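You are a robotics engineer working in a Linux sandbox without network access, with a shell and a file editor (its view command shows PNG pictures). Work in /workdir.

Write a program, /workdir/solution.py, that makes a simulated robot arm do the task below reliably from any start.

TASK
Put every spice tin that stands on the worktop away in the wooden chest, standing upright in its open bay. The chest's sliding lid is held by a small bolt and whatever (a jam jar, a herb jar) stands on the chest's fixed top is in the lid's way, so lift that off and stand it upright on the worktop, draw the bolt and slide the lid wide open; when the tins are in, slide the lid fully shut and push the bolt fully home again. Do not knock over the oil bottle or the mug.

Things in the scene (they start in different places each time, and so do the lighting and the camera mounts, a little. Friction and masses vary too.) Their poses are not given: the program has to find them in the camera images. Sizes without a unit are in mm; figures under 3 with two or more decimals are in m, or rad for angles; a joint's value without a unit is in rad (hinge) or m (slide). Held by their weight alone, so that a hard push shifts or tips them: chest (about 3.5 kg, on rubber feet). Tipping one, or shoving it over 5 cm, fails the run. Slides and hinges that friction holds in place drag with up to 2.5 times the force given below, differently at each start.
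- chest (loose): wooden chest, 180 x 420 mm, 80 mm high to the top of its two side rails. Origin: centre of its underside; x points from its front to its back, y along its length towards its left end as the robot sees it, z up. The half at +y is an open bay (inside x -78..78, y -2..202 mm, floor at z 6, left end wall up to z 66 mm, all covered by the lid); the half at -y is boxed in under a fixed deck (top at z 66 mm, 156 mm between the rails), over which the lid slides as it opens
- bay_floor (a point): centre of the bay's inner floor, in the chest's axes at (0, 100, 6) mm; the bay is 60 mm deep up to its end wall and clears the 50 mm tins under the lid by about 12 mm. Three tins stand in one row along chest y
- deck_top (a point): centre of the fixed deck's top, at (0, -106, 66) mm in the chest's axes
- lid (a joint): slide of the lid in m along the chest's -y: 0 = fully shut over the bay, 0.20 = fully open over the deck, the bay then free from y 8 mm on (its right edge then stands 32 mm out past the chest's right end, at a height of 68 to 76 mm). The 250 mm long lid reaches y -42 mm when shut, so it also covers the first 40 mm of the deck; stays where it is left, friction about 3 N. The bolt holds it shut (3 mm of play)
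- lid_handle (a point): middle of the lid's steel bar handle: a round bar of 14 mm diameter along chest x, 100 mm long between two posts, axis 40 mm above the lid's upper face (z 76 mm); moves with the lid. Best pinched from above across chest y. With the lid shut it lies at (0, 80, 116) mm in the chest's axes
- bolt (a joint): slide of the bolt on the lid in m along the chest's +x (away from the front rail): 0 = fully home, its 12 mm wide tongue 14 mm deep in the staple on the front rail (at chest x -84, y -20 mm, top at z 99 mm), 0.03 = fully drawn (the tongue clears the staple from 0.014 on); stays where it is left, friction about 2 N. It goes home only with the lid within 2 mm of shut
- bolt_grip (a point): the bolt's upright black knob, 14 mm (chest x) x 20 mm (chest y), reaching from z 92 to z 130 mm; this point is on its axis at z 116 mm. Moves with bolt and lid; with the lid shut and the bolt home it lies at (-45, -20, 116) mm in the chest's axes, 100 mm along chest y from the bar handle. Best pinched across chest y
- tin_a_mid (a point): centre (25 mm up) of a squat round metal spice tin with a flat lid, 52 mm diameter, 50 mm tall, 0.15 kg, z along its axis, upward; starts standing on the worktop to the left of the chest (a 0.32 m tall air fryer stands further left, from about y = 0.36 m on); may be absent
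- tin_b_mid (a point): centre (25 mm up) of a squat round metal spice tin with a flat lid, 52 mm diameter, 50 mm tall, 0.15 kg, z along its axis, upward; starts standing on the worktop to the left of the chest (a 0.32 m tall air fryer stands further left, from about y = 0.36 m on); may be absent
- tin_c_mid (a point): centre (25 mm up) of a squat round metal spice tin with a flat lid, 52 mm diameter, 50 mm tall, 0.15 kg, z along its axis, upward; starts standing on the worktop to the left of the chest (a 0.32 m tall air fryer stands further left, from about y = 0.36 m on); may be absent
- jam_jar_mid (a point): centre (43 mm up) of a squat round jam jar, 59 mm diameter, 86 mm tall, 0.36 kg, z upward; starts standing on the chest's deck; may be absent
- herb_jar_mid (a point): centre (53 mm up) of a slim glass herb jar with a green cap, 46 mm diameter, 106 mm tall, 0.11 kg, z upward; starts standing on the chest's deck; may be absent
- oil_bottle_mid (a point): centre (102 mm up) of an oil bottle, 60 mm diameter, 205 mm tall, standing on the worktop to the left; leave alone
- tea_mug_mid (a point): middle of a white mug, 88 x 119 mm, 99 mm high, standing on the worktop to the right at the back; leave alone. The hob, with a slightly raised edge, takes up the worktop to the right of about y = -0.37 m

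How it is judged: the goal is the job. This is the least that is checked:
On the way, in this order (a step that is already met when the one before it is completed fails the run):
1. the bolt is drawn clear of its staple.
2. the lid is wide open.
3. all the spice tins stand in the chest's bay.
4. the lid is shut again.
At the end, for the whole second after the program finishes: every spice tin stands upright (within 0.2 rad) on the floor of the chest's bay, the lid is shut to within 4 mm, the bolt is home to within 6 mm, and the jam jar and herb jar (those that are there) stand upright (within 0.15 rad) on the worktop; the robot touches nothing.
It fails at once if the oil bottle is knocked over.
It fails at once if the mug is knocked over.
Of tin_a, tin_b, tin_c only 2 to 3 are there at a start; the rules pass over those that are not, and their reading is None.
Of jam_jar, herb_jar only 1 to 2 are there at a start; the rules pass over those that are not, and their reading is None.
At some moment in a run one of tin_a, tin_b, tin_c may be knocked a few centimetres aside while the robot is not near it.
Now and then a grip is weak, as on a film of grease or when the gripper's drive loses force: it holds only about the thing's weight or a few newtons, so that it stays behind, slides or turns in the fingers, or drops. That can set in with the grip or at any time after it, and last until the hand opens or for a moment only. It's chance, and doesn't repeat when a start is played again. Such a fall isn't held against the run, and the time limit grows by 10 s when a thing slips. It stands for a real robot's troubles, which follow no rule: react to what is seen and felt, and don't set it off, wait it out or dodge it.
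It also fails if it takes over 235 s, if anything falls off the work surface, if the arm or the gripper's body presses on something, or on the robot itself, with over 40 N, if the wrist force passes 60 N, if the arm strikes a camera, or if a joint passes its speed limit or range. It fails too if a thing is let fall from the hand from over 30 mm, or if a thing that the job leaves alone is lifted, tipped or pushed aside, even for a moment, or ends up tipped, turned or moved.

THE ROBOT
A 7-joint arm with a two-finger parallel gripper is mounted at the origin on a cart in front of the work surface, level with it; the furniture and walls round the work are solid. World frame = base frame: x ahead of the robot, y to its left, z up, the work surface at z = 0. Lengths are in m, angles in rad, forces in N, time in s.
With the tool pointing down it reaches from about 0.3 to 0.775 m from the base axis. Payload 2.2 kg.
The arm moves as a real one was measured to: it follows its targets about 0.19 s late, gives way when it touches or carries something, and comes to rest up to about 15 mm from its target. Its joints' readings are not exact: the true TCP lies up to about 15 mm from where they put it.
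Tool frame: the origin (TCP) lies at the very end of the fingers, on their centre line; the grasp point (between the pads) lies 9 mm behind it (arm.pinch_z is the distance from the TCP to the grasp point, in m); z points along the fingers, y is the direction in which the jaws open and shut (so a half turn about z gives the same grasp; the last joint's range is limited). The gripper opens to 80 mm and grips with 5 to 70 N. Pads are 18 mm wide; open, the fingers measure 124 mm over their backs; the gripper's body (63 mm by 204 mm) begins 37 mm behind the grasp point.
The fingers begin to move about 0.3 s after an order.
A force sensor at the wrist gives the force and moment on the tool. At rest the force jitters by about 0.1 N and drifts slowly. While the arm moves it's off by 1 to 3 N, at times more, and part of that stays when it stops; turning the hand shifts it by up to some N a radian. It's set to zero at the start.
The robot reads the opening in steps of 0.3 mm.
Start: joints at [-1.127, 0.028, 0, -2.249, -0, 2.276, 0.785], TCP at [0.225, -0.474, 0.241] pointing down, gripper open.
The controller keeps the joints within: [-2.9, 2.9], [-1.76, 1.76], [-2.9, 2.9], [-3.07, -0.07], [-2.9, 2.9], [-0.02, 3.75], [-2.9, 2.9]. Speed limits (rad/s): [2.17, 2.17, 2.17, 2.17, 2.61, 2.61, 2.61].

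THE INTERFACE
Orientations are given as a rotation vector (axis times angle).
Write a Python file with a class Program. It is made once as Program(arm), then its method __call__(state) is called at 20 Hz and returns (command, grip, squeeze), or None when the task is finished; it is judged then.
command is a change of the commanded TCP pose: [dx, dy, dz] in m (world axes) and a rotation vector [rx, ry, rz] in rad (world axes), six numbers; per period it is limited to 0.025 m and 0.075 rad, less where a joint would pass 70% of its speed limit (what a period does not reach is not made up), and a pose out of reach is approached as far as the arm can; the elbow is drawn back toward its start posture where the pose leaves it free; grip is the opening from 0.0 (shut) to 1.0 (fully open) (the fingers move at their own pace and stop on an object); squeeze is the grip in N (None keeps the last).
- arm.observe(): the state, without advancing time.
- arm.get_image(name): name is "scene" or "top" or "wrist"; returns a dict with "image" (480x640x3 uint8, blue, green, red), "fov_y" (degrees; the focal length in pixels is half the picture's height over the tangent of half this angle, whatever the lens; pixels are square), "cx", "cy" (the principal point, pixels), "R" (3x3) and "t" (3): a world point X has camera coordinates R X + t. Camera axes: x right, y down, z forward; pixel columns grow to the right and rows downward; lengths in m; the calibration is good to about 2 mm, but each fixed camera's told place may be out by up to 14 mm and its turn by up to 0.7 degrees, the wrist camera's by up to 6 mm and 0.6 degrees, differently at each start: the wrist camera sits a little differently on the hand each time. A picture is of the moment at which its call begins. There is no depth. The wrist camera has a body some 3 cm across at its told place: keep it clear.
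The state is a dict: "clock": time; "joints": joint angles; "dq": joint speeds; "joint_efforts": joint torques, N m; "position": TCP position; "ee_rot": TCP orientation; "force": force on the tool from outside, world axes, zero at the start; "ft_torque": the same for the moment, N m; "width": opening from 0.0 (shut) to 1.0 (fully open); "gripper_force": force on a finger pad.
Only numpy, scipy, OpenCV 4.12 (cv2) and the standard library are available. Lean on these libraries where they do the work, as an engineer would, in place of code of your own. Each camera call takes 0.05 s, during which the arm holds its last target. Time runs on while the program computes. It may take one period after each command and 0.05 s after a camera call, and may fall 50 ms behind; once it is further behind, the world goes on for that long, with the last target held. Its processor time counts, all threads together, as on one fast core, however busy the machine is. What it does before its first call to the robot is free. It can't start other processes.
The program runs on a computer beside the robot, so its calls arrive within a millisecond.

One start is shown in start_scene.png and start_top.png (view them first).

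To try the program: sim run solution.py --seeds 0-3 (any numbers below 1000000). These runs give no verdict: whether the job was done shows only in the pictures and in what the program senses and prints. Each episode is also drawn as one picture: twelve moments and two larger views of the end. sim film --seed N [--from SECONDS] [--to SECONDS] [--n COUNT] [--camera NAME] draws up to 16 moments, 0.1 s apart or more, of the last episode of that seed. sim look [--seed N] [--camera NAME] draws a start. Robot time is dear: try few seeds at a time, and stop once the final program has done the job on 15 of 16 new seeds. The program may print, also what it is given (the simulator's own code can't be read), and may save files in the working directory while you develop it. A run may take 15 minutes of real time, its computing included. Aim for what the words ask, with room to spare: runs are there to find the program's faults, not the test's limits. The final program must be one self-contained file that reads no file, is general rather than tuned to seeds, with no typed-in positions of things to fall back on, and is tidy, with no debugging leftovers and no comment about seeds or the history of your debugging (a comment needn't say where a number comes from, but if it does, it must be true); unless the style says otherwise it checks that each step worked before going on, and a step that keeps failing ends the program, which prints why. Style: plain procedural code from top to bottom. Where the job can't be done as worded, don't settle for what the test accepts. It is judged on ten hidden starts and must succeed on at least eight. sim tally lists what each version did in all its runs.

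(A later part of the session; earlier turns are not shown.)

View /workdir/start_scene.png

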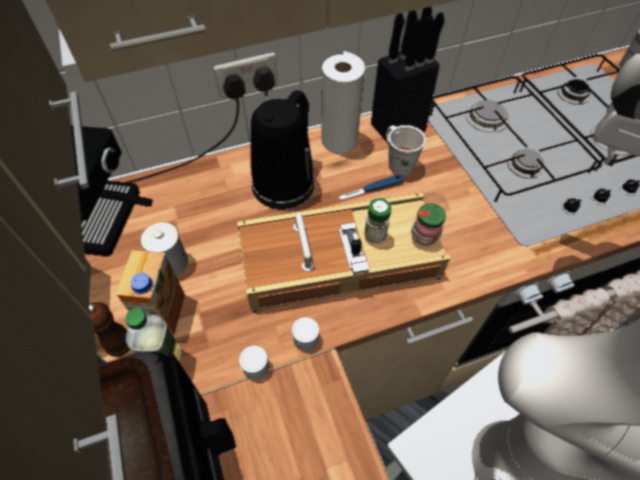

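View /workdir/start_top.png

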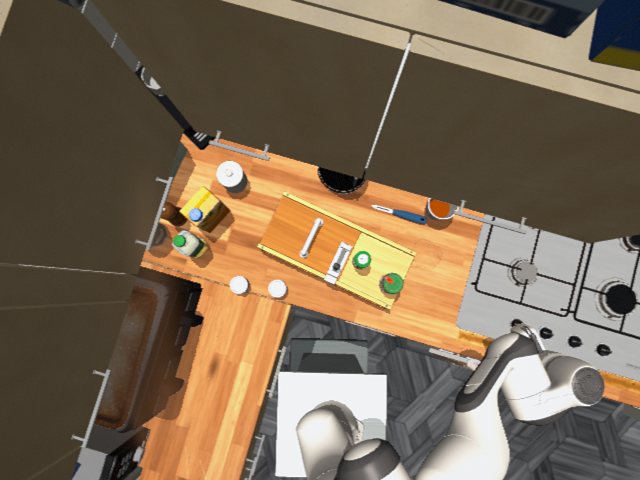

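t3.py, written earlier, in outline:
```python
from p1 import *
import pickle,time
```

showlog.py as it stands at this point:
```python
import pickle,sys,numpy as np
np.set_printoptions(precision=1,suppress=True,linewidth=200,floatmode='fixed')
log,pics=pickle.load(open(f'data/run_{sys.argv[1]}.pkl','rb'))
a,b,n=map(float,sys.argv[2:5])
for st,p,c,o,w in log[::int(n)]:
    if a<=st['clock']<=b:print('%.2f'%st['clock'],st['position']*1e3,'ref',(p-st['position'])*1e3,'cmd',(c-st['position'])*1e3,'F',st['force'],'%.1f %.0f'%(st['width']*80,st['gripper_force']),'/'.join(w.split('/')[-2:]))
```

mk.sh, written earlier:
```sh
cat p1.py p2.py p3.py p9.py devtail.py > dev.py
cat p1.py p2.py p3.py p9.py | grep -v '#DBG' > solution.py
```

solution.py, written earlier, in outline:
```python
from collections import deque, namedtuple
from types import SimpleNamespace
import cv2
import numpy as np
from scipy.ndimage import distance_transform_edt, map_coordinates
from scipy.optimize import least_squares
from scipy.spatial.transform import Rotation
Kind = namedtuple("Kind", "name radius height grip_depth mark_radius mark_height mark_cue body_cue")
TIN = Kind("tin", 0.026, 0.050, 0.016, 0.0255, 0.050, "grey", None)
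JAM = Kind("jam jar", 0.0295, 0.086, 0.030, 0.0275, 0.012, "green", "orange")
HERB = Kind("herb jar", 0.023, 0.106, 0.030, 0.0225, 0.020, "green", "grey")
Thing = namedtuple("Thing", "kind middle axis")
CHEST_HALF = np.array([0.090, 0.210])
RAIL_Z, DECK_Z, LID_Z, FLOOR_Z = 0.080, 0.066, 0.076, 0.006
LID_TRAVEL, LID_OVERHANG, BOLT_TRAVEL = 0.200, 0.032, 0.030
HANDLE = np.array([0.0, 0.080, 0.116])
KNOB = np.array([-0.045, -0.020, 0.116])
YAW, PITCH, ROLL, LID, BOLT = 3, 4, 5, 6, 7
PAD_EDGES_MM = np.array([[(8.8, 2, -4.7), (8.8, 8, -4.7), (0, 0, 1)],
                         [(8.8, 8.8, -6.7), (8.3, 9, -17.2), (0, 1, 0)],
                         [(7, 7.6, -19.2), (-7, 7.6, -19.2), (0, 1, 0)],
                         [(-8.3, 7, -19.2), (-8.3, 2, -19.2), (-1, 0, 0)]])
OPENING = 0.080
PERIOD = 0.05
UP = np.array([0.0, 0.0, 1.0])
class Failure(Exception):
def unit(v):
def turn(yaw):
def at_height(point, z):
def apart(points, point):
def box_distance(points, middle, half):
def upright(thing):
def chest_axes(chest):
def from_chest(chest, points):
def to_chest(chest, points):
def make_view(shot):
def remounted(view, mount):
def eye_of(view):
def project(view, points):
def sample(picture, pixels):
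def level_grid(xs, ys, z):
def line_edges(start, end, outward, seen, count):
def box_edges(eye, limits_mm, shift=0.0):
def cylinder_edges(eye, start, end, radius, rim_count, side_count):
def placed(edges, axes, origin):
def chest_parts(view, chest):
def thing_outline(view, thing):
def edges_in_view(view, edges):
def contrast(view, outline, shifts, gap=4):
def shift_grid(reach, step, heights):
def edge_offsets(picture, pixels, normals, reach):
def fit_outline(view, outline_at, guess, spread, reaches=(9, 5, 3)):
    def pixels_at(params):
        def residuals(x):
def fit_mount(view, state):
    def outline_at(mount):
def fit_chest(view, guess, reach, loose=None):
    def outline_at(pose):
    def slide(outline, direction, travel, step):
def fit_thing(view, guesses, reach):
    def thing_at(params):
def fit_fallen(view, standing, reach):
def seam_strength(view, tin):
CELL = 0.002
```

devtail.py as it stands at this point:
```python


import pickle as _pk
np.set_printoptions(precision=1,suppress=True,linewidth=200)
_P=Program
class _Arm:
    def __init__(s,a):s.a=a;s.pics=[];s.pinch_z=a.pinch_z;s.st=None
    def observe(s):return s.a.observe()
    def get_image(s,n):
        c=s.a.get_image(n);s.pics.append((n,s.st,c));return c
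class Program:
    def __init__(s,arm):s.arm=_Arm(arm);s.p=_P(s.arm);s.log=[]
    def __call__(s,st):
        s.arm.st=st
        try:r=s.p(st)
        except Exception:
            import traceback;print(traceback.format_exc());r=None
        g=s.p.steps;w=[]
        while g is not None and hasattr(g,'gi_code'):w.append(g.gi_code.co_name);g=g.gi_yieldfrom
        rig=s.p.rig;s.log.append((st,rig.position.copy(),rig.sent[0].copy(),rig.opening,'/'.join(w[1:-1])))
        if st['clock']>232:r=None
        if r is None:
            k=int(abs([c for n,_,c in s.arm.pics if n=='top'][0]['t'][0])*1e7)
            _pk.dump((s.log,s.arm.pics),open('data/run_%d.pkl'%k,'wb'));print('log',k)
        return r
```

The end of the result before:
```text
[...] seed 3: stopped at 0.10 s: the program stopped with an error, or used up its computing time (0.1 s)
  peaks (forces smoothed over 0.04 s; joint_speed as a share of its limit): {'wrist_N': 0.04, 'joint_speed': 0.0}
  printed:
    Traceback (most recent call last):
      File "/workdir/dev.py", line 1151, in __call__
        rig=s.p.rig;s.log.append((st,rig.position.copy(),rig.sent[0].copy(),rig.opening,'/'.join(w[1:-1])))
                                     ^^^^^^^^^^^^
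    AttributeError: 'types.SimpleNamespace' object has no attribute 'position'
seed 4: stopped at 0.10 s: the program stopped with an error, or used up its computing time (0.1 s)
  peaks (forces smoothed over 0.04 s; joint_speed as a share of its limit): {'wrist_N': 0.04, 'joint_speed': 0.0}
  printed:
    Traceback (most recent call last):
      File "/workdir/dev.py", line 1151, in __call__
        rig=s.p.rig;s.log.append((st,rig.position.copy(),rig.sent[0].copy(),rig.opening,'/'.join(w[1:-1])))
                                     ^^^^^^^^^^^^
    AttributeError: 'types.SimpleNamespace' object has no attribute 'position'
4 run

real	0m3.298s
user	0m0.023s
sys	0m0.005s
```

```bash
cd /workdir; sed -i 's/rig.position.copy()/rig.pose.position.copy()/' devtail.py; sh mk.sh; wc -l p?.py; time sim run dev.py --seeds 1-4
```

```text
  442 p1.py
  157 p2.py
  518 p3.py
   14 p9.py
 1131 total
seed 1: ran (171.32 s, 1.32 s of it while the program computed)
  peaks (forces smoothed over 0.04 s; joint_speed as a share of its limit): {'wrist_N': 14.12, 'joint_speed': 0.7}
  printed:
      chest 2.9 [ 505.4   -5.3   82.2 -204.3  -11.5  -14.9   -0.    -0. ] 0.66
       herb jar 4.3 [-1.5 -1.3  0.3] [ -17.7 -165.   119.3] [0. 0. 1.] [1.0]
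       plan 36 -1.78 0 -> [  18.7 -323.7   76. ] -1.78 0.0
       grip 7.6 [-0.   0.5  1. ] 0.96 [ 0.1 -0.2 -0.9] 44.0 40
       down 12.2 [-0.2  0.4  0.4] 44.0
       herb jar 15.1 [ 0.   0.1 -0. ] [  18.7 -323.5   53. ] [0. 0. 1.] [1.0]
       jam jar 17.8 [ 2.4  0.2 -0.3] [-29.3 -80.1 108.7] [0. 0. 1.] [0.87]
       plan 33 -1.78 0 -> [-113.1 -318.3   56. ] -1.78 0.0
       grip 21.4 [-0.3  1.2  1. ] 0.92 [ 0.6 -0.1 -0.6] 56.1 39
       down 26.8 [-0.3  0.5 -0.5] 56.1
       jam jar 29.6 [ 0.1 -0.7 -3.4] [-112.9 -319.    39.6] [0. 0. 1.] [0.9]
      chest 32.2 [ 507.8   -3.7   84.6 -202.9    1.9   -6.6   -0.    -1.3] 0.76
       bolt 31.3 [30.4 -0.1  0.2] [-7.  -4.   4.7]
      chest 39.5 [ 506.    -4.5   84.2 -201.6  -17.1  -13.6    0.    30.9] 0.73
      chest 41.0 [ 509.6   -5.    85.3 -198.6   -6.3  -17.    -0.1   30.8] 0.42
       lid 200.1 [  -4.2 -199.9   -0.1] [-1.3  9.4 -2.5]
      chest 49.7 [ 503.5   -4.    81.4 -200.7   -7.3  -22.8  201.3   30.8] 0.52
      tins 49.7 [array([-143.6,  146.4]), array([-153.3,  234.2]), array([-113.2,  317.9])]
      chest 52.3 [ 511.6   -3.    84.3 -200.8  -10.7   -9.3  201.3   30.8] 0.57
       tin 54.3 [7.  9.1 1.2] [-155.9  241.9   23.2] [0. 0. 1.] [1.0]
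       plan 17 -1.37 0 -> [ -0. 166.  40.] -1.66 0.0
       grip 57.8 [-1.3  1.1 -0.1] 0.93 [1.1 0.2 0.1] 51.0 40
       down 63.4 [-0.5  0.1 -0.5] 51.0
      chest 66.2 [ 511.9   -4.4   83.6 -201.6  -19.2    3.3  201.3   30.8] 0.62
       tin 66.3 [ 3.1 -3.3 -0.9] [  3.  164.6  30.8] [0. 0. 1.] [1.0]
      tins 68.5 [array([  3.7, 162.4]), array([-144.1,  146.5]), array([-113.9,  318. ])]
       tin 71.0 [-3.4  4.7 -0.8] [-148.4  150.5   24.2] [0. 0. 1.] [1.0]
       plan 23 -0.26 0 -> [ -0. 106.  40.] -1.77 0.0
       grip 74.5 [-1.   2.2 -0.4] 0.96 [ 1.2  0.4 -0.2] 51.0 40
       down 80.6 [0.9 0.7 0.3] 51.0
      chest 83.5 [ 511.3   -3.2   84.1 -200.2  -14.7   -8.5  201.3   30.8] 0.54
       tin 83.6 [ 3.4 -1.6 -0.2] [  4.6 104.   30.3] [0. 0. 1.] [0.85]
      tins 85.6 [array([-113. ,  319.1]), array([  4.5, 102.1]), array([  3.9, 165.3])]
       tin 88.4 [ 0.6  6.2 -2.5] [-113.6  325.2   22.5] [0. 0. 1.] [0.88]
       plan 5 1.88 -0.55 -> [-159.4  259.    35.3] 1.9 -0.55
       grip 97.2 [-1.3 -2.4  0.5] 0.94 [ 1.3  2.1 -1. ] 51.0 40
    At 98 s the tin slipped out of the fingers; trying again.
      tins 104.2 [array([-109.5,  321.8]), array([  4.5, 102.1]), array([  3.9, 165.3])]
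      chest 106.7 [ 511.4   -3.5   83.9 -199.5  -11.6   -8.8  201.3   30.8] 0.57
       tin 106.9 [ 0.4  1.5 -0.8] [  4.5 103.9  30.4] [0. 0. 1.] [0.84]
      chest 108.1 [ 511.9   -4.6   83.4 -202.2  -20.7    2.4  201.3   30.8] 0.61
       tin 108.3 [-0.4 -2.5 -0.1] [  2.8 163.9  31.7] [0. 0. 1.] [0.91]
       tin 110.2 [-0.1  7.1 -2.2] [-112.5  329.8   23.5] [0. 0. 1.] [0.96]
       plan -1 -1.32 0.55 -> [-197.8  252.4   35.3] -1.31 0.55
       grip 114.7 [-1.4  0.6  0.5] 0.81 [1.1 2.2 1. ] 51.0 40
       down 120.9 [ 0.5  0.7 -0.3] 51.0
      tins 126.1 [array([-188.3,  241.7]), array([  3.1, 164.5]), array([  5.8, 101.8])]
       tin 128.7 [-2.2  8.3 -1. ] [-192.1  249.4   24. ] [0. 0. 1.] [1.0]
       plan 33 -1.31 0 -> [-0. 46. 40.] -1.77 0.0
       grip 132.0 [-1.4  1.7 -0.4] 0.87 [ 1.   0.6 -0.1] 51.0 40
       down 138.1 [ 0.1  0.4 -0.4] 51.0
      chest 141.0 [ 509.7   -3.1   83.7 -198.1  -15.4  -11.2  201.3   30.8] 0.59
       tin 141.1 [ 1.9 -3.6 -0.1] [ 5.2 41.9 30.6] [0. 0. 1.] [0.69, 0.36]
      chest 143.8 [ 504.7   -5.6   81.1 -206.7   14.1  -15.6  103.9   30.8] 0.39
    At 148 s the fingers missed the lid; trying again.
      chest 151.2 [ 505.7   -4.5   83.6 -200.9  -17.5  -19.4  200.9   30.8] 0.72
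    At 151 s the lid is 201 mm short.
       lid -200.9 [  3.7 200.8   0.1] [ 1.  -8.7  2.9]
      chest 160.9 [ 509.7   -5.5   85.6 -201.1   -7.7  -15.2   -0.7   30.8] 0.46
      chest 162.4 [ 505.8   -4.9   84.1 -202.1  -19.8  -13.8   -0.6   31. ] 0.72
       bolt -31.0 [-30.4   1.1  -0.4] [ 7.7 -1.3 -0.9]
      chest 169.8 [ 505.4   -4.8   84.2 -202.7  -29.   -11.8   -0.6    1.2] 0.71
    The tins are in the chest, which is shut and bolted (170 s).
    log 664438
seed 2: ran (132.81 s, 0.86 s of it while the program computed)
  peaks (forces smoothed over 0.04 s; joint_speed as a share of its limit): {'wrist_N': 11.71, 'joint_speed': 0.66}
  printed:
      chest 2.8 [ 504.3  -42.6   81.4 -205.1   -5.3  -17.    -0.     0. ] 0.71
       herb jar 4.2 [1.1 1.1 3. ] [ -20.2 -174.   122. ] [0. 0. 1.] [1.0]
       plan 65 -1.78 0 -> [  18.4 -306.    76. ] -1.78 0.0
       grip 8.0 [0.6 0.9 0.1] 0.91 [ 0.3 -0.3  0.4] 44.3 22
    At 9 s the herb jar slipped out of the fingers; trying again.
       herb jar 15.7 [ 1.7 -1.5  3.1] [ -17.5 -174.   122.1] [0. 0. 1.] [1.0]
       plan 65 -1.78 0 -> [  18.4 -306.    76. ] -1.78 0.0
       grip 19.2 [0.5 0.6 0.2] 0.91 [-0.6  0.6 -1.2] 44.0 39
       down 23.7 [0.3 0.2 2.2] 44.0
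       herb jar 26.6 [-1.  -1.3  4.6] [  17.6 -307.5   57.6] [0. 0. 1.] [1.0]
      chest 29.1 [ 508.1  -40.7   84.8 -205.3    0.   -10.7   -0.    -0.7] 0.76
       bolt 30.7 [30.4 -0.6  0.3] [-7.2 -4.7  3.7]
      chest 36.5 [ 506.4  -42.5   84.3 -203.6  -19.   -16.1    0.    31.3] 0.72
      chest 38.0 [ 509.3  -42.    85.4 -202.8  -11.2  -18.4    0.6   31.3] 0.56
       lid 199.4 [  -4.4 -199.4   -0.1] [-2.3 10.4  1.3]
      chest 47.1 [ 503.8  -41.3   81.  -203.4   -6.8  -27.4  201.1   31.3] 0.61
      tins 47.1 [array([-171.5,  198.7]), array([-156.3,  273.3]), array([-68.5, 293.5])]
      chest 49.8 [ 512.   -40.2   84.5 -202.5   -2.8   -9.4  201.1   31.3] 0.51
       tin 51.8 [4.7 8.4 3.5] [-176.2  205.3   24.9] [0. 0. 1.] [1.0]
       plan 12 -1.15 0 -> [ -0. 166.  40.] -1.73 0.0
       grip 55.2 [-0.9  2.1 -1.4] 0.88 [ 1.2  0.4 -0.4] 51.0 40
       down 60.9 [-0.3  0.2 -0.1] 51.0
      chest 63.8 [ 512.8  -41.    84.1 -202.9  -14.7   -1.4  201.1   31.3] 0.59
       tin 63.9 [ 1.9 -3.5  1.9] [  1.6 163.6  33.3] [0. 0. 1.] [1.0]
      tins 66.1 [array([  4.4, 163.2]), array([-157.,  273.]), array([-69.6, 295. ])]
       tin 68.8 [-0.7  6.8  0.6] [-159.1  279.5   25.6] [0. 0. 1.] [1.0]
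       plan 22 -0.9 0 -> [  0. 106.  40.] -1.77 0.0
       grip 72.2 [-1.3  2.3 -1.3] 0.96 [1.3 0.1 0.1] 51.0 40
    At 73 s the tin slipped out of the fingers; trying again.
      tins 78.3 [array([  4.4, 163.2]), array([-151.9,  278.1]), array([-69.6, 295. ])]
      chest 80.6 [ 512.7  -41.4   83.8 -202.7  -14.4    0.1  201.1   31.3] 0.59
       tin 80.7 [-2.8  0.7  1.8] [  1.6 163.8  33.2] [0. 0. 1.] [1.0]
       tin 82.6 [-2.5  5.7  0.7] [-155.5  283.7   26.1] [0. 0. 1.] [1.0]
       plan 21 -0.9 0 -> [  0. 106.  40.] -1.77 0.0
       grip 86.0 [-1.4  2.4 -1.3] 0.97 [ 1.6  0.4 -0.4] 51.0 40
       down 91.7 [-0.7  0.4  0.4] 51.0
      chest 94.5 [ 511.5  -40.3   84.3 -201.6  -12.    -8.5  201.1   31.3] 0.48
       tin 94.7 [ 1.4 -1.8  1. ] [  3.2 103.6  31.4] [0. 0. 1.] [0.84]
      tins 96.7 [array([-67.9, 294.7]), array([  6.2, 101.6]), array([  3.2, 166.3])]
       tin 99.4 [0.9 4.1 0.8] [-67.9 298.9  25.8] [0. 0. 1.] [1.0]
       plan 10 -1.46 0 -> [-0. 46. 40.] -1.77 0.0
       grip 102.8 [-1.   2.3 -1.1] 1.0 [0.4 0.7 0.3] 51.0 40
       down 109.0 [0.3 0.3 0.1] 51.0
      chest 111.8 [ 509.8  -40.    83.7 -199.8  -11.7  -13.4  201.1   31.3] 0.55
       tin 112.0 [ 1.2 -3.5  0.3] [ 3.7 42.9 31.9] [0. 0. 1.] [0.71, 0.41]
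      chest 114.5 [ 504.   -41.5   81.  -203.4   -6.6  -27.3  201.1   31.3] 0.53
       lid -201.1 [  4.2 201.5   0. ] [ -0.2 -10.4   2.4]
      chest 123.8 [ 509.3  -42.4   85.5 -202.8  -14.3  -19.1   -0.7   31.3] 0.55
      chest 125.3 [ 506.4  -42.    84.3 -203.4  -20.6  -17.8   -0.7   31.4] 0.73
       bolt -31.4 [-30.4   1.2  -0.3] [ 6.4 -1.9 -3.7]
      chest 131.3 [ 506.2  -41.5   84.4 -204.7  -26.2  -14.8   -0.7   -0.1] 0.71
    The tins are in the chest, which is shut and bolted (131 s).
    log 702689
seed 3: ran (86.03 s, 0.68 s of it while the program computed)
  peaks (forces smoothed over 0.04 s; joint_speed as a share of its limit): {'wrist_N': 11.39, 'joint_speed': 0.65}
  printed:
      chest 2.7 [ 493.6  -34.4   81.7 -285.2   -6.5   -8.9    0.     0. ] 0.59
       herb jar 4.1 [-0.9 -1.9  2.1] [   6.9 -174.6  121.1] [0. 0. 1.] [0.93]
       plan 38 -1.86 0 -> [  19.9 -308.4   76. ] -1.86 0.0
       grip 7.4 [0.1 0.9 0.2] 0.89 [ 0.2 -0.3 -0.9] 44.0 39
       down 11.9 [0.1 0.2 1.3] 44.0
       herb jar 14.8 [-0.2 -0.5  2.2] [  19.8 -309.    55.2] [0. 0. 1.] [0.95]
       jam jar 17.5 [ 1.7 -1.4  0.2] [ -6.8 -75.9 109.2] [0. 0. 1.] [0.94]
       plan 29 -1.86 0 -> [-109.7 -321.4   56. ] -1.86 0.0
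       grip 21.0 [-0.   2.   0.7] 0.87 [ 0.7 -0.2 -0.5] 55.6 39
       down 26.8 [-0.4  0.4 -0.4] 55.6
       jam jar 29.7 [-1.  -1.7 -1.1] [-110.2 -323.3   41.9] [0. 0. 1.] [0.94]
      chest 32.3 [ 496.8  -32.5   84.7 -287.5    1.1   -3.3    0.    -1.2] 0.76
       bolt 31.2 [30.5 -0.5  0.2] [-6.7 -5.1  5. ]
      chest 39.6 [ 496.6  -34.1   84.4 -291.3    1.1   -3.3    0.    28.5] 0.69
      chest 41.1 [ 498.2  -33.4   84.7 -281.3   -3.8  -14.7    0.8   28.5] 0.46
       lid 199.2 [  -3.8 -199.9   -0.3] [ 0.8 11.3 -1.8]
      chest 50.1 [ 493.7  -33.2   81.7 -282.5    4.1  -18.4  200.6   28.5] 0.53
      tins 50.1 [array([-197.6,  222.9]), array([-81.7, 289.9])]
      chest 52.7 [ 504.4  -29.5   88.9 -262.8   12.8  -44.4  200.6   28.5] 0.38
       tin 54.8 [6.  9.4 0.6] [-199.3  231.1   18.3] [0. 0. 1.] [1.0]
       plan 27 -1.37 0 -> [ -0. 166.  40.] -1.72 0.0
       grip 58.2 [-1.4  1.4 -0.2] 0.94 [ 1.   0.4 -0.1] 51.0 40
       down 64.5 [ 0.8  0.6 -5.3] 51.0
      chest 67.4 [ 499.9  -33.3   82.9 -286.9  -25.1    7.6  200.6   28.5] 0.61
       tin 67.5 [ 3.1 -3.3 -4.1] [  3.3 168.5  33. ] [0. 0. 1.] [1.0]
      tins 69.7 [array([  3. , 166.9]), array([-83.2, 289.5])]
       tin 72.4 [3.1 6.3 0.7] [-82.  296.5  25.7] [0. 0. 1.] [1.0]
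       plan 2 -1.45 0 -> [  0. 106.  40.] -1.82 0.0
       grip 75.8 [-1.5  1.8 -0.3] 0.94 [ 0.2  0.4 -0.1] 51.0 40
       down 81.4 [0.2 0.4 0.5] 51.0
      chest 84.3 [ 504.1  -29.7   88.5 -262.5    5.8  -42.4  200.6   28.5] 0.32
      chest 84.4 [ 503.6  -29.9   88.8 -265.1    0.3  -42.3  200.6   28.5] 0.32
      chest 84.6 [ 503.7  -29.9   88.7 -265.1    3.8  -41.7  200.6   28.5] 0.3
    Giving up at 85 s: the wrist camera cannot make out the chest
    log 494111
seed 4: ran (121.47 s, 0.87 s of it while the program computed)
  peaks (forces smoothed over 0.04 s; joint_speed as a share of its limit): {'wrist_N': 10.79, 'joint_speed': 0.65}
  printed:
      chest 2.8 [ 508.5  -39.9   82.9 -324.9   -2.7   -3.8    0.     0. ] 0.48
       herb jar 4.1 [ 1.9 -0.9 -0.3] [-14.5 -77.7 118.7] [0. 0. 1.] [1.0]
       plan 33 -1.9 0 -> [  18.3 -306.3   76. ] -1.9 0.0
       grip 8.0 [-0.   0.7  0.6] 1.0 [-0.7  0.  -0.3] 44.0 39
       down 13.2 [0.5 0.1 0. ] 44.0
       herb jar 16.1 [ 0.6  0.1 -1.1] [  18.8 -306.    51.9] [0. 0. 1.] [1.0]
      chest 18.6 [ 512.3  -38.8   84.8 -330.7    2.1   -3.8    0.    -1. ] 0.76
       bolt 31.0 [30.6  0.8  0.3] [-8.1 -4.2  4.4]
      chest 26.1 [ 510.3  -39.1   84.3 -331.3  -16.7  -11.7    0.    31.2] 0.72
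      chest 27.5 [ 512.3  -40.3   84.9 -327.6  -14.5  -14.5   -0.7   31.2] 0.52
       lid 200.7 [  -3.8 -200.    -0.3] [-0.7  8.  -2.8]
      chest 36.3 [ 507.6  -38.2   81.1 -326.9  -10.5  -21.6  201.4   31.2] 0.59
      tins 36.3 [array([-169.3,  158.2]), array([-193.2,  247.2]), array([-108.6,  284.3])]
      chest 38.9 [ 515.9  -38.3   83.6 -325.   -10.6   -7.3  201.4   31.2] 0.52
       tin 41.0 [3.9 6.9 1.8] [-199.2  252.8   24.3] [0. 0. 1.] [1.0]
       plan 18 -0.89 0 -> [  0. 166.  40.] -1.74 0.0
       grip 44.5 [-1.4  1.7 -0.7] 0.94 [ 1.3  0.2 -0.2] 51.0 40
       down 50.4 [ 0.7  0.9 -0. ] 51.0
      chest 53.3 [ 515.9  -39.3   83.1 -331.8  -15.2    3.2  201.4   31.2] 0.57
       tin 53.5 [ 3.  -1.9  1.2] [  2.1 166.2  32.8] [0. 0. 1.] [1.0]
      tins 55.7 [array([-170.7,  158.3]), array([  4.4, 165.8]), array([-108.8,  285.4])]
       tin 58.1 [-4.8  4.8 -0.5] [-176.9  161.3   24.5] [0. 0. 1.] [1.0]
       plan 22 -0.83 0 -> [ -0. 106.  40.] -1.84 0.0
       grip 61.6 [-1.   2.5 -0.7] 0.94 [ 1.3  0.3 -0.2] 51.0 30
    At 62 s the tin slipped out of the fingers; trying again.
      tins 67.4 [array([-167.6,  161.5]), array([  4.4, 165.8]), array([-108.8,  285.4])]
      chest 69.7 [ 515.7  -39.6   82.9 -331.9  -17.9    3.3  201.4   31.2] 0.57
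       tin 69.8 [-2.2  0.7  1.7] [  2.1 166.1  33. ] [0. 0. 1.] [1.0]
       tin 71.7 [-4.3  5.6 -0.4] [-173.4  165.7   24.8] [0. 0. 1.] [1.0]
       plan 20 -0.83 0 -> [  0. 106.  40.] -1.84 0.0
       grip 75.0 [-1.   2.3 -0.7] 0.94 [ 1.4  0.3 -0.6] 51.0 40
       down 80.7 [0.5 0.6 2.6] 51.0
      chest 83.6 [ 515.6  -38.5   83.4 -326.   -11.5   -5.2  201.4   31.2] 0.44
       tin 83.7 [ 2.5 -1.7  0.3] [  4.  104.2  30.8] [0. 0. 1.] [0.87]
      tins 85.7 [array([-106.6,  285.4]), array([  5.5, 103.8]), array([  5.2, 167. ])]
       tin 88.4 [-2.4  5.4 -0.2] [-110.5  289.8   24.8] [0. 0. 1.] [1.0]
       plan 8 -1.46 0 -> [-0. 46. 40.] -1.9 0.0
       grip 91.8 [-1.3  2.  -0.4] 0.91 [0.3 0.6 0.7] 51.0 40
       down 98.4 [ 0.3 -0.1  0.4] 51.0
      chest 101.3 [ 516.   -39.6   88.5 -319.3  -10.8  -30.3  201.4   31.2] 0.54
       tin 101.4 [ 2.  -3.9 -0.4] [ 2.6 43.8 25.5] [0. 0. 1.] [0.78, 0.41]
      chest 104.1 [ 508.6  -40.8   79.1 -328.3   33.8  -28.6  104.2   31.2] 0.34
      chest 104.2 [ 507.3  -38.4   80.9 -326.7   -9.8  -22.   201.4   31.2] 0.52
       lid -201.4 [  3.9 201.    0.3] [ 1.6 -8.2  1.7]
      chest 112.4 [ 512.3  -40.6   85.  -328.2  -15.3  -14.1   -0.9   31.2] 0.5
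      chest 113.9 [ 510.   -39.8   84.1 -334.1  -14.8   -9.1   -0.9   30.8] 0.68
       bolt -30.8 [-30.5   0.9  -0.4] [ 7.6 -1.7 -4.1]
      chest 120.0 [ 509.6  -39.8   84.2 -331.3  -27.4   -7.6   -0.9    1.6] 0.71
    The tins are in the chest, which is shut and bolted (120 s).
    log 647638
seed 1 drawn, picture: /workdir/pics/film_21_1.png
seed 2 drawn, picture: /workdir/pics/film_21_2.png
seed 3 drawn, picture: /workdir/pics/film_21_3.png
seed 4 drawn, picture: /workdir/pics/film_21_4.png
4 run

real	2m28.970s
user	0m0.030s
sys	0m0.016s
```

```bash
cd /workdir; for k in 664438 702689 494111 647638; do cp data/run_$k.pkl data/k2_$k.pkl; done; cat > t7.py <<'E'
from solution import *
from t3 import draw
import pickle
out=[]
for k,t,c in((494111,52.7,[500,-33,83,-285]),(647638,101.3,[515,-38.5,83.4,-326]),(664438,143.8,[505,-4,82,-200]),(494111,41.1,[498,-33,84.7,-285])):
    log,pics=pickle.load(open(f'data/k2_{k}.pkl','rb'));m,_=fit_mount(make_view(pics[0][2]),pics[0][1])
    s=min((p for p in pics if p[0]=='wrist'),key=lambda p:abs(p[1]['clock']-t))[2];v=remounted(make_view(s),m)
    ch,q=fit_chest(v,np.array(c+[0,0,200*(t>50),30])/1e3,.012);print(ch*1e3,q)
    im=s['image'].copy();draw(im,v,sum(chest_parts(v,ch),[]))
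    out.append(np.hstack([im,cv2.applyColorMap((v.cues['pale']*70).astype('u1'),cv2.COLORMAP_JET),cv2.applyColorMap((v.saturation*300).clip(0,255).astype('u1'),cv2.COLORMAP_JET)]))
cv2.imwrite('a.png',np.vstack(out))
E
python3 t7.py; python3 showlog.py 702689 7.8 9.3 2;python3 showlog.py 702689 72 73.4 2;python3 showlog.py 647638 61.4 62.6 2
```

View /workdir/a.png

```text
[ 503.9  -30.    88.9 -267.9    9.9  -41.2  200.    30. ] 0.3819444444444444
[ 515.8  -40.3   88.5 -326.3  -14.2  -26.8  200.    30. ] 0.5053191489361702
[ 504.6   -5.6   81.6 -201.8    3.   -22.4  200.    30. ] 0.5535714285714286
[ 497.9  -34.1   85.1 -284.4   -9.5  -11.9   -0.    30. ] 0.4567901234567901
7.85 [ 450.0 -208.3  146.8] ref [-0.3  0.3 -0.4] cmd [ 0.7 -0.8 -1.5] F [-0.5  0.0  0.1] 44.0 40 grip/set_fingers
7.95 [ 450.0 -208.3  146.8] ref [-0.3  0.3 -0.4] cmd [ 0.7 -0.8 -1.5] F [-0.5 -0.1  0.5] 44.0 40 grip/set_fingers
8.05 [ 450.1 -208.3  146.9] ref [-0.4  0.3  0.5] cmd [ 0.4 -0.6 -0.7] F [-0.4 -0.2  0.4] 44.5 4 carry/move
8.15 [ 450.1 -208.3  146.9] ref [-0.4  0.3  5.0] cmd [ 0.3 -0.5  3.7] F [-0.1 -0.1  0.5] 44.8 3 carry/move
8.25 [ 450.1 -208.3  146.8] ref [-0.4  0.3 12.8] cmd [ 0.2 -0.4 11.9] F [-0.5 -0.1  0.5] 44.8 3 carry/move
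8.35 [ 450.2 -208.4  147.1] ref [-0.5  0.4 21.2] cmd [ 0.0 -0.3 22.2] F [-0.3 -0.0 -0.2] 44.8 3 carry/move
8.45 [ 451.1 -208.9  149.8] ref [-1.4  0.9 24.9] cmd [-1.5  0.6 28.4] F [ 0.2 -0.6 -1.1] 44.8 3 carry/move
8.55 [ 452.5 -209.7  156.2] ref [-2.7  1.7 21.0] cmd [-4.1  2.1 26.5] F [ 0.1 -0.2 -1.0] 44.8 3 carry/move
8.65 [ 452.5 -209.8  164.8] ref [-2.8  1.8 12.5] cmd [-4.8  2.7 19.2] F [ 0.2 -0.6 -0.2] 44.8 3 carry/move
8.75 [ 452.1 -209.7  173.0] ref [-2.3  0.1  4.4] cmd [-4.8  1.5 10.3] F [ 0.5 -0.4 -0.3] 44.5 3 carry/move
8.85 [ 451.3 -209.5  178.0] ref [-1.1 -5.0 -0.7] cmd [-3.7 -3.6  3.4] F [-0.1 -0.1  0.6] 32.4 0 carry/move
8.95 [ 450.4 -210.0  179.6] ref [ 0.4  0.4 -0.3] cmd [ 0.4  0.4 -0.3] F [0.0 0.1 0.1] 12.6 0 let_go/set_fingers
9.05 [ 449.6 -211.4  179.4] ref [ 1.3  1.8 -0.2] cmd [ 1.3  1.8 -0.2] F [-0.1 -0.7 -0.0] 1.5 0 let_go/set_fingers
9.15 [ 449.6 -211.3  179.3] ref [ 1.3  1.7 -0.1] cmd [ 1.3  1.7 -0.1] F [ 0.1 -0.6 -0.2] 0.5 0 let_go/set_fingers
9.25 [ 449.8 -210.7  179.2] ref [1.1 1.1 0.1] cmd [1.1 1.1 0.1] F [ 0.0 -0.3 -0.2] 2.5 0 let_go/set_fingers
72.03 [413.2 267.1  37.6] ref [-1.2 -0.1 -0.1] cmd [ 1.1  4.8 -1.4] F [0.0 0.0 0.2] 54.6 0 grip/set_fingers
72.12 [413.3 267.1  37.6] ref [-1.3 -0.1 -0.1] cmd [ 1.1  4.8 -1.4] F [-0.1  0.1  0.1] 51.0 40 grip/set_fingers
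72.22 [413.3 267.1  37.6] ref [-1.3 -0.1 -0.1] cmd [-0.2  4.2 -1.9] F [-0.1 -0.2  1.1] 51.0 40 carry/move
72.33 [413.3 267.2  37.6] ref [-1.3 -0.1  0.8] cmd [-0.5  4.2 -1.0] F [ 0.1 -0.0  0.9] 51.5 8 carry/move
72.42 [413.3 267.2  37.6] ref [-1.3 -0.1  3.8] cmd [-0.8  4.1  1.9] F [0.2 0.3 0.7] 51.5 7 carry/move
72.53 [413.2 267.2  37.6] ref [-1.2 -0.2  9.4] cmd [-1.1  4.0  8.0] F [0.0 0.4 0.5] 51.5 7 carry/move
72.62 [413.3 267.3  37.6] ref [-1.2 -0.2 17.7] cmd [-1.4  3.9 17.6] F [ 0.0  0.2 -0.4] 51.5 7 carry/move
72.72 [413.7 267.7  38.6] ref [-1.7 -0.6 27.3] cmd [-2.4  3.2 29.4] F [-0.4 -0.1 -0.7] 51.5 7 carry/move
72.83 [415.4 268.7  43.0] ref [-3.4 -1.7 35.2] cmd [-5.5  1.4 39.2] F [-0.6 -0.3 -1.4] 51.3 7 carry/move
72.92 [416.6 269.1  51.6] ref [-4.6 -2.1 39.5] cmd [-8.3  0.3 44.6] F [-0.6 -0.8 -1.3] 51.0 7 carry/move
73.03 [417.9 269.4  64.7] ref [0.0 0.0 0.0] cmd [-4.1 -0.1 14.9] F [-0.2 -0.0 -0.8] 33.2 0 let_go/set_fingers
73.12 [419.2 270.1  80.2] ref [ -1.3  -0.6 -15.5] cmd [ -1.3  -0.6 -15.5] F [-0.3  0.0  1.4] 13.3 0 let_go/set_fingers
73.22 [420.8 270.8  86.1] ref [ -3.0  -1.4 -21.4] cmd [ -3.0  -1.4 -21.4] F [-0.3  0.2  1.8] 1.8 0 let_go/set_fingers
73.33 [418.2 268.7  79.2] ref [ -0.3   0.8 -14.5] cmd [ -0.3   0.8 -14.5] F [-0.5 -0.2 -0.0] 0.5 0 let_go/set_fingers
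61.49 [401.4 173.6  35.7] ref [-1.3 -0.3  0.2] cmd [ 1.8  3.1 -1.0] F [ 0.1 -0.3 -0.6] 51.0 40 grip/set_fingers
61.59 [401.4 173.6  35.7] ref [-1.3 -0.3  0.3] cmd [ 0.7  2.7 -1.4] F [-0.1 -0.6  0.9] 51.0 30 carry/move
61.69 [401.4 173.6  35.7] ref [-1.3 -0.3  1.2] cmd [ 0.4  2.6 -0.4] F [ 0.3 -0.4  0.5] 51.5 10 carry/move
61.79 [401.4 173.6  35.7] ref [-1.3 -0.3  4.2] cmd [0.0 2.6 2.6] F [ 0.1 -0.3  0.5] 51.5 10 carry/move
61.89 [401.4 173.6  35.7] ref [-1.3 -0.3  9.8] cmd [-0.3  2.5  8.7] F [ 0.2 -0.4  0.8] 51.5 10 carry/move
61.99 [401.5 173.6  35.8] ref [-1.3 -0.3 18.1] cmd [-0.6  2.4 18.4] F [ 0.1 -0.1 -0.9] 51.5 10 carry/move
62.09 [402.2 173.9  36.9] ref [-2.0 -0.6 27.6] cmd [-2.1  1.9 30.1] F [-0.3  0.1 -1.6] 51.5 10 carry/move
62.19 [404.1 174.6  41.2] ref [-4.0 -1.3 35.5] cmd [-5.7  0.6 39.9] F [ 0.1 -1.0 -1.7] 51.3 10 carry/move
62.29 [405.4 174.7  49.7] ref [-5.3 -1.4 40.1] cmd [-8.8  0.1 45.7] F [ 0.0 -0.6 -1.4] 51.0 10 carry/move
62.39 [407.0 174.6  62.7] ref [0.0 0.0 0.0] cmd [-4.7  0.0 16.3] F [ 0.2 -0.6 -0.6] 35.7 0 let_go/set_fingers
62.49 [408.6 174.7  78.2] ref [ -1.6  -0.1 -15.5] cmd [ -1.6  -0.1 -15.5] F [ 0.3 -0.2  0.7] 15.8 0 let_go/set_fingers
62.59 [410.1 175.2  84.7] ref [ -3.1  -0.6 -22.0] cmd [ -3.1  -0.6 -22.0] F [0.9 0.3 1.6] 2.3 0 let_go/set_fingers
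```

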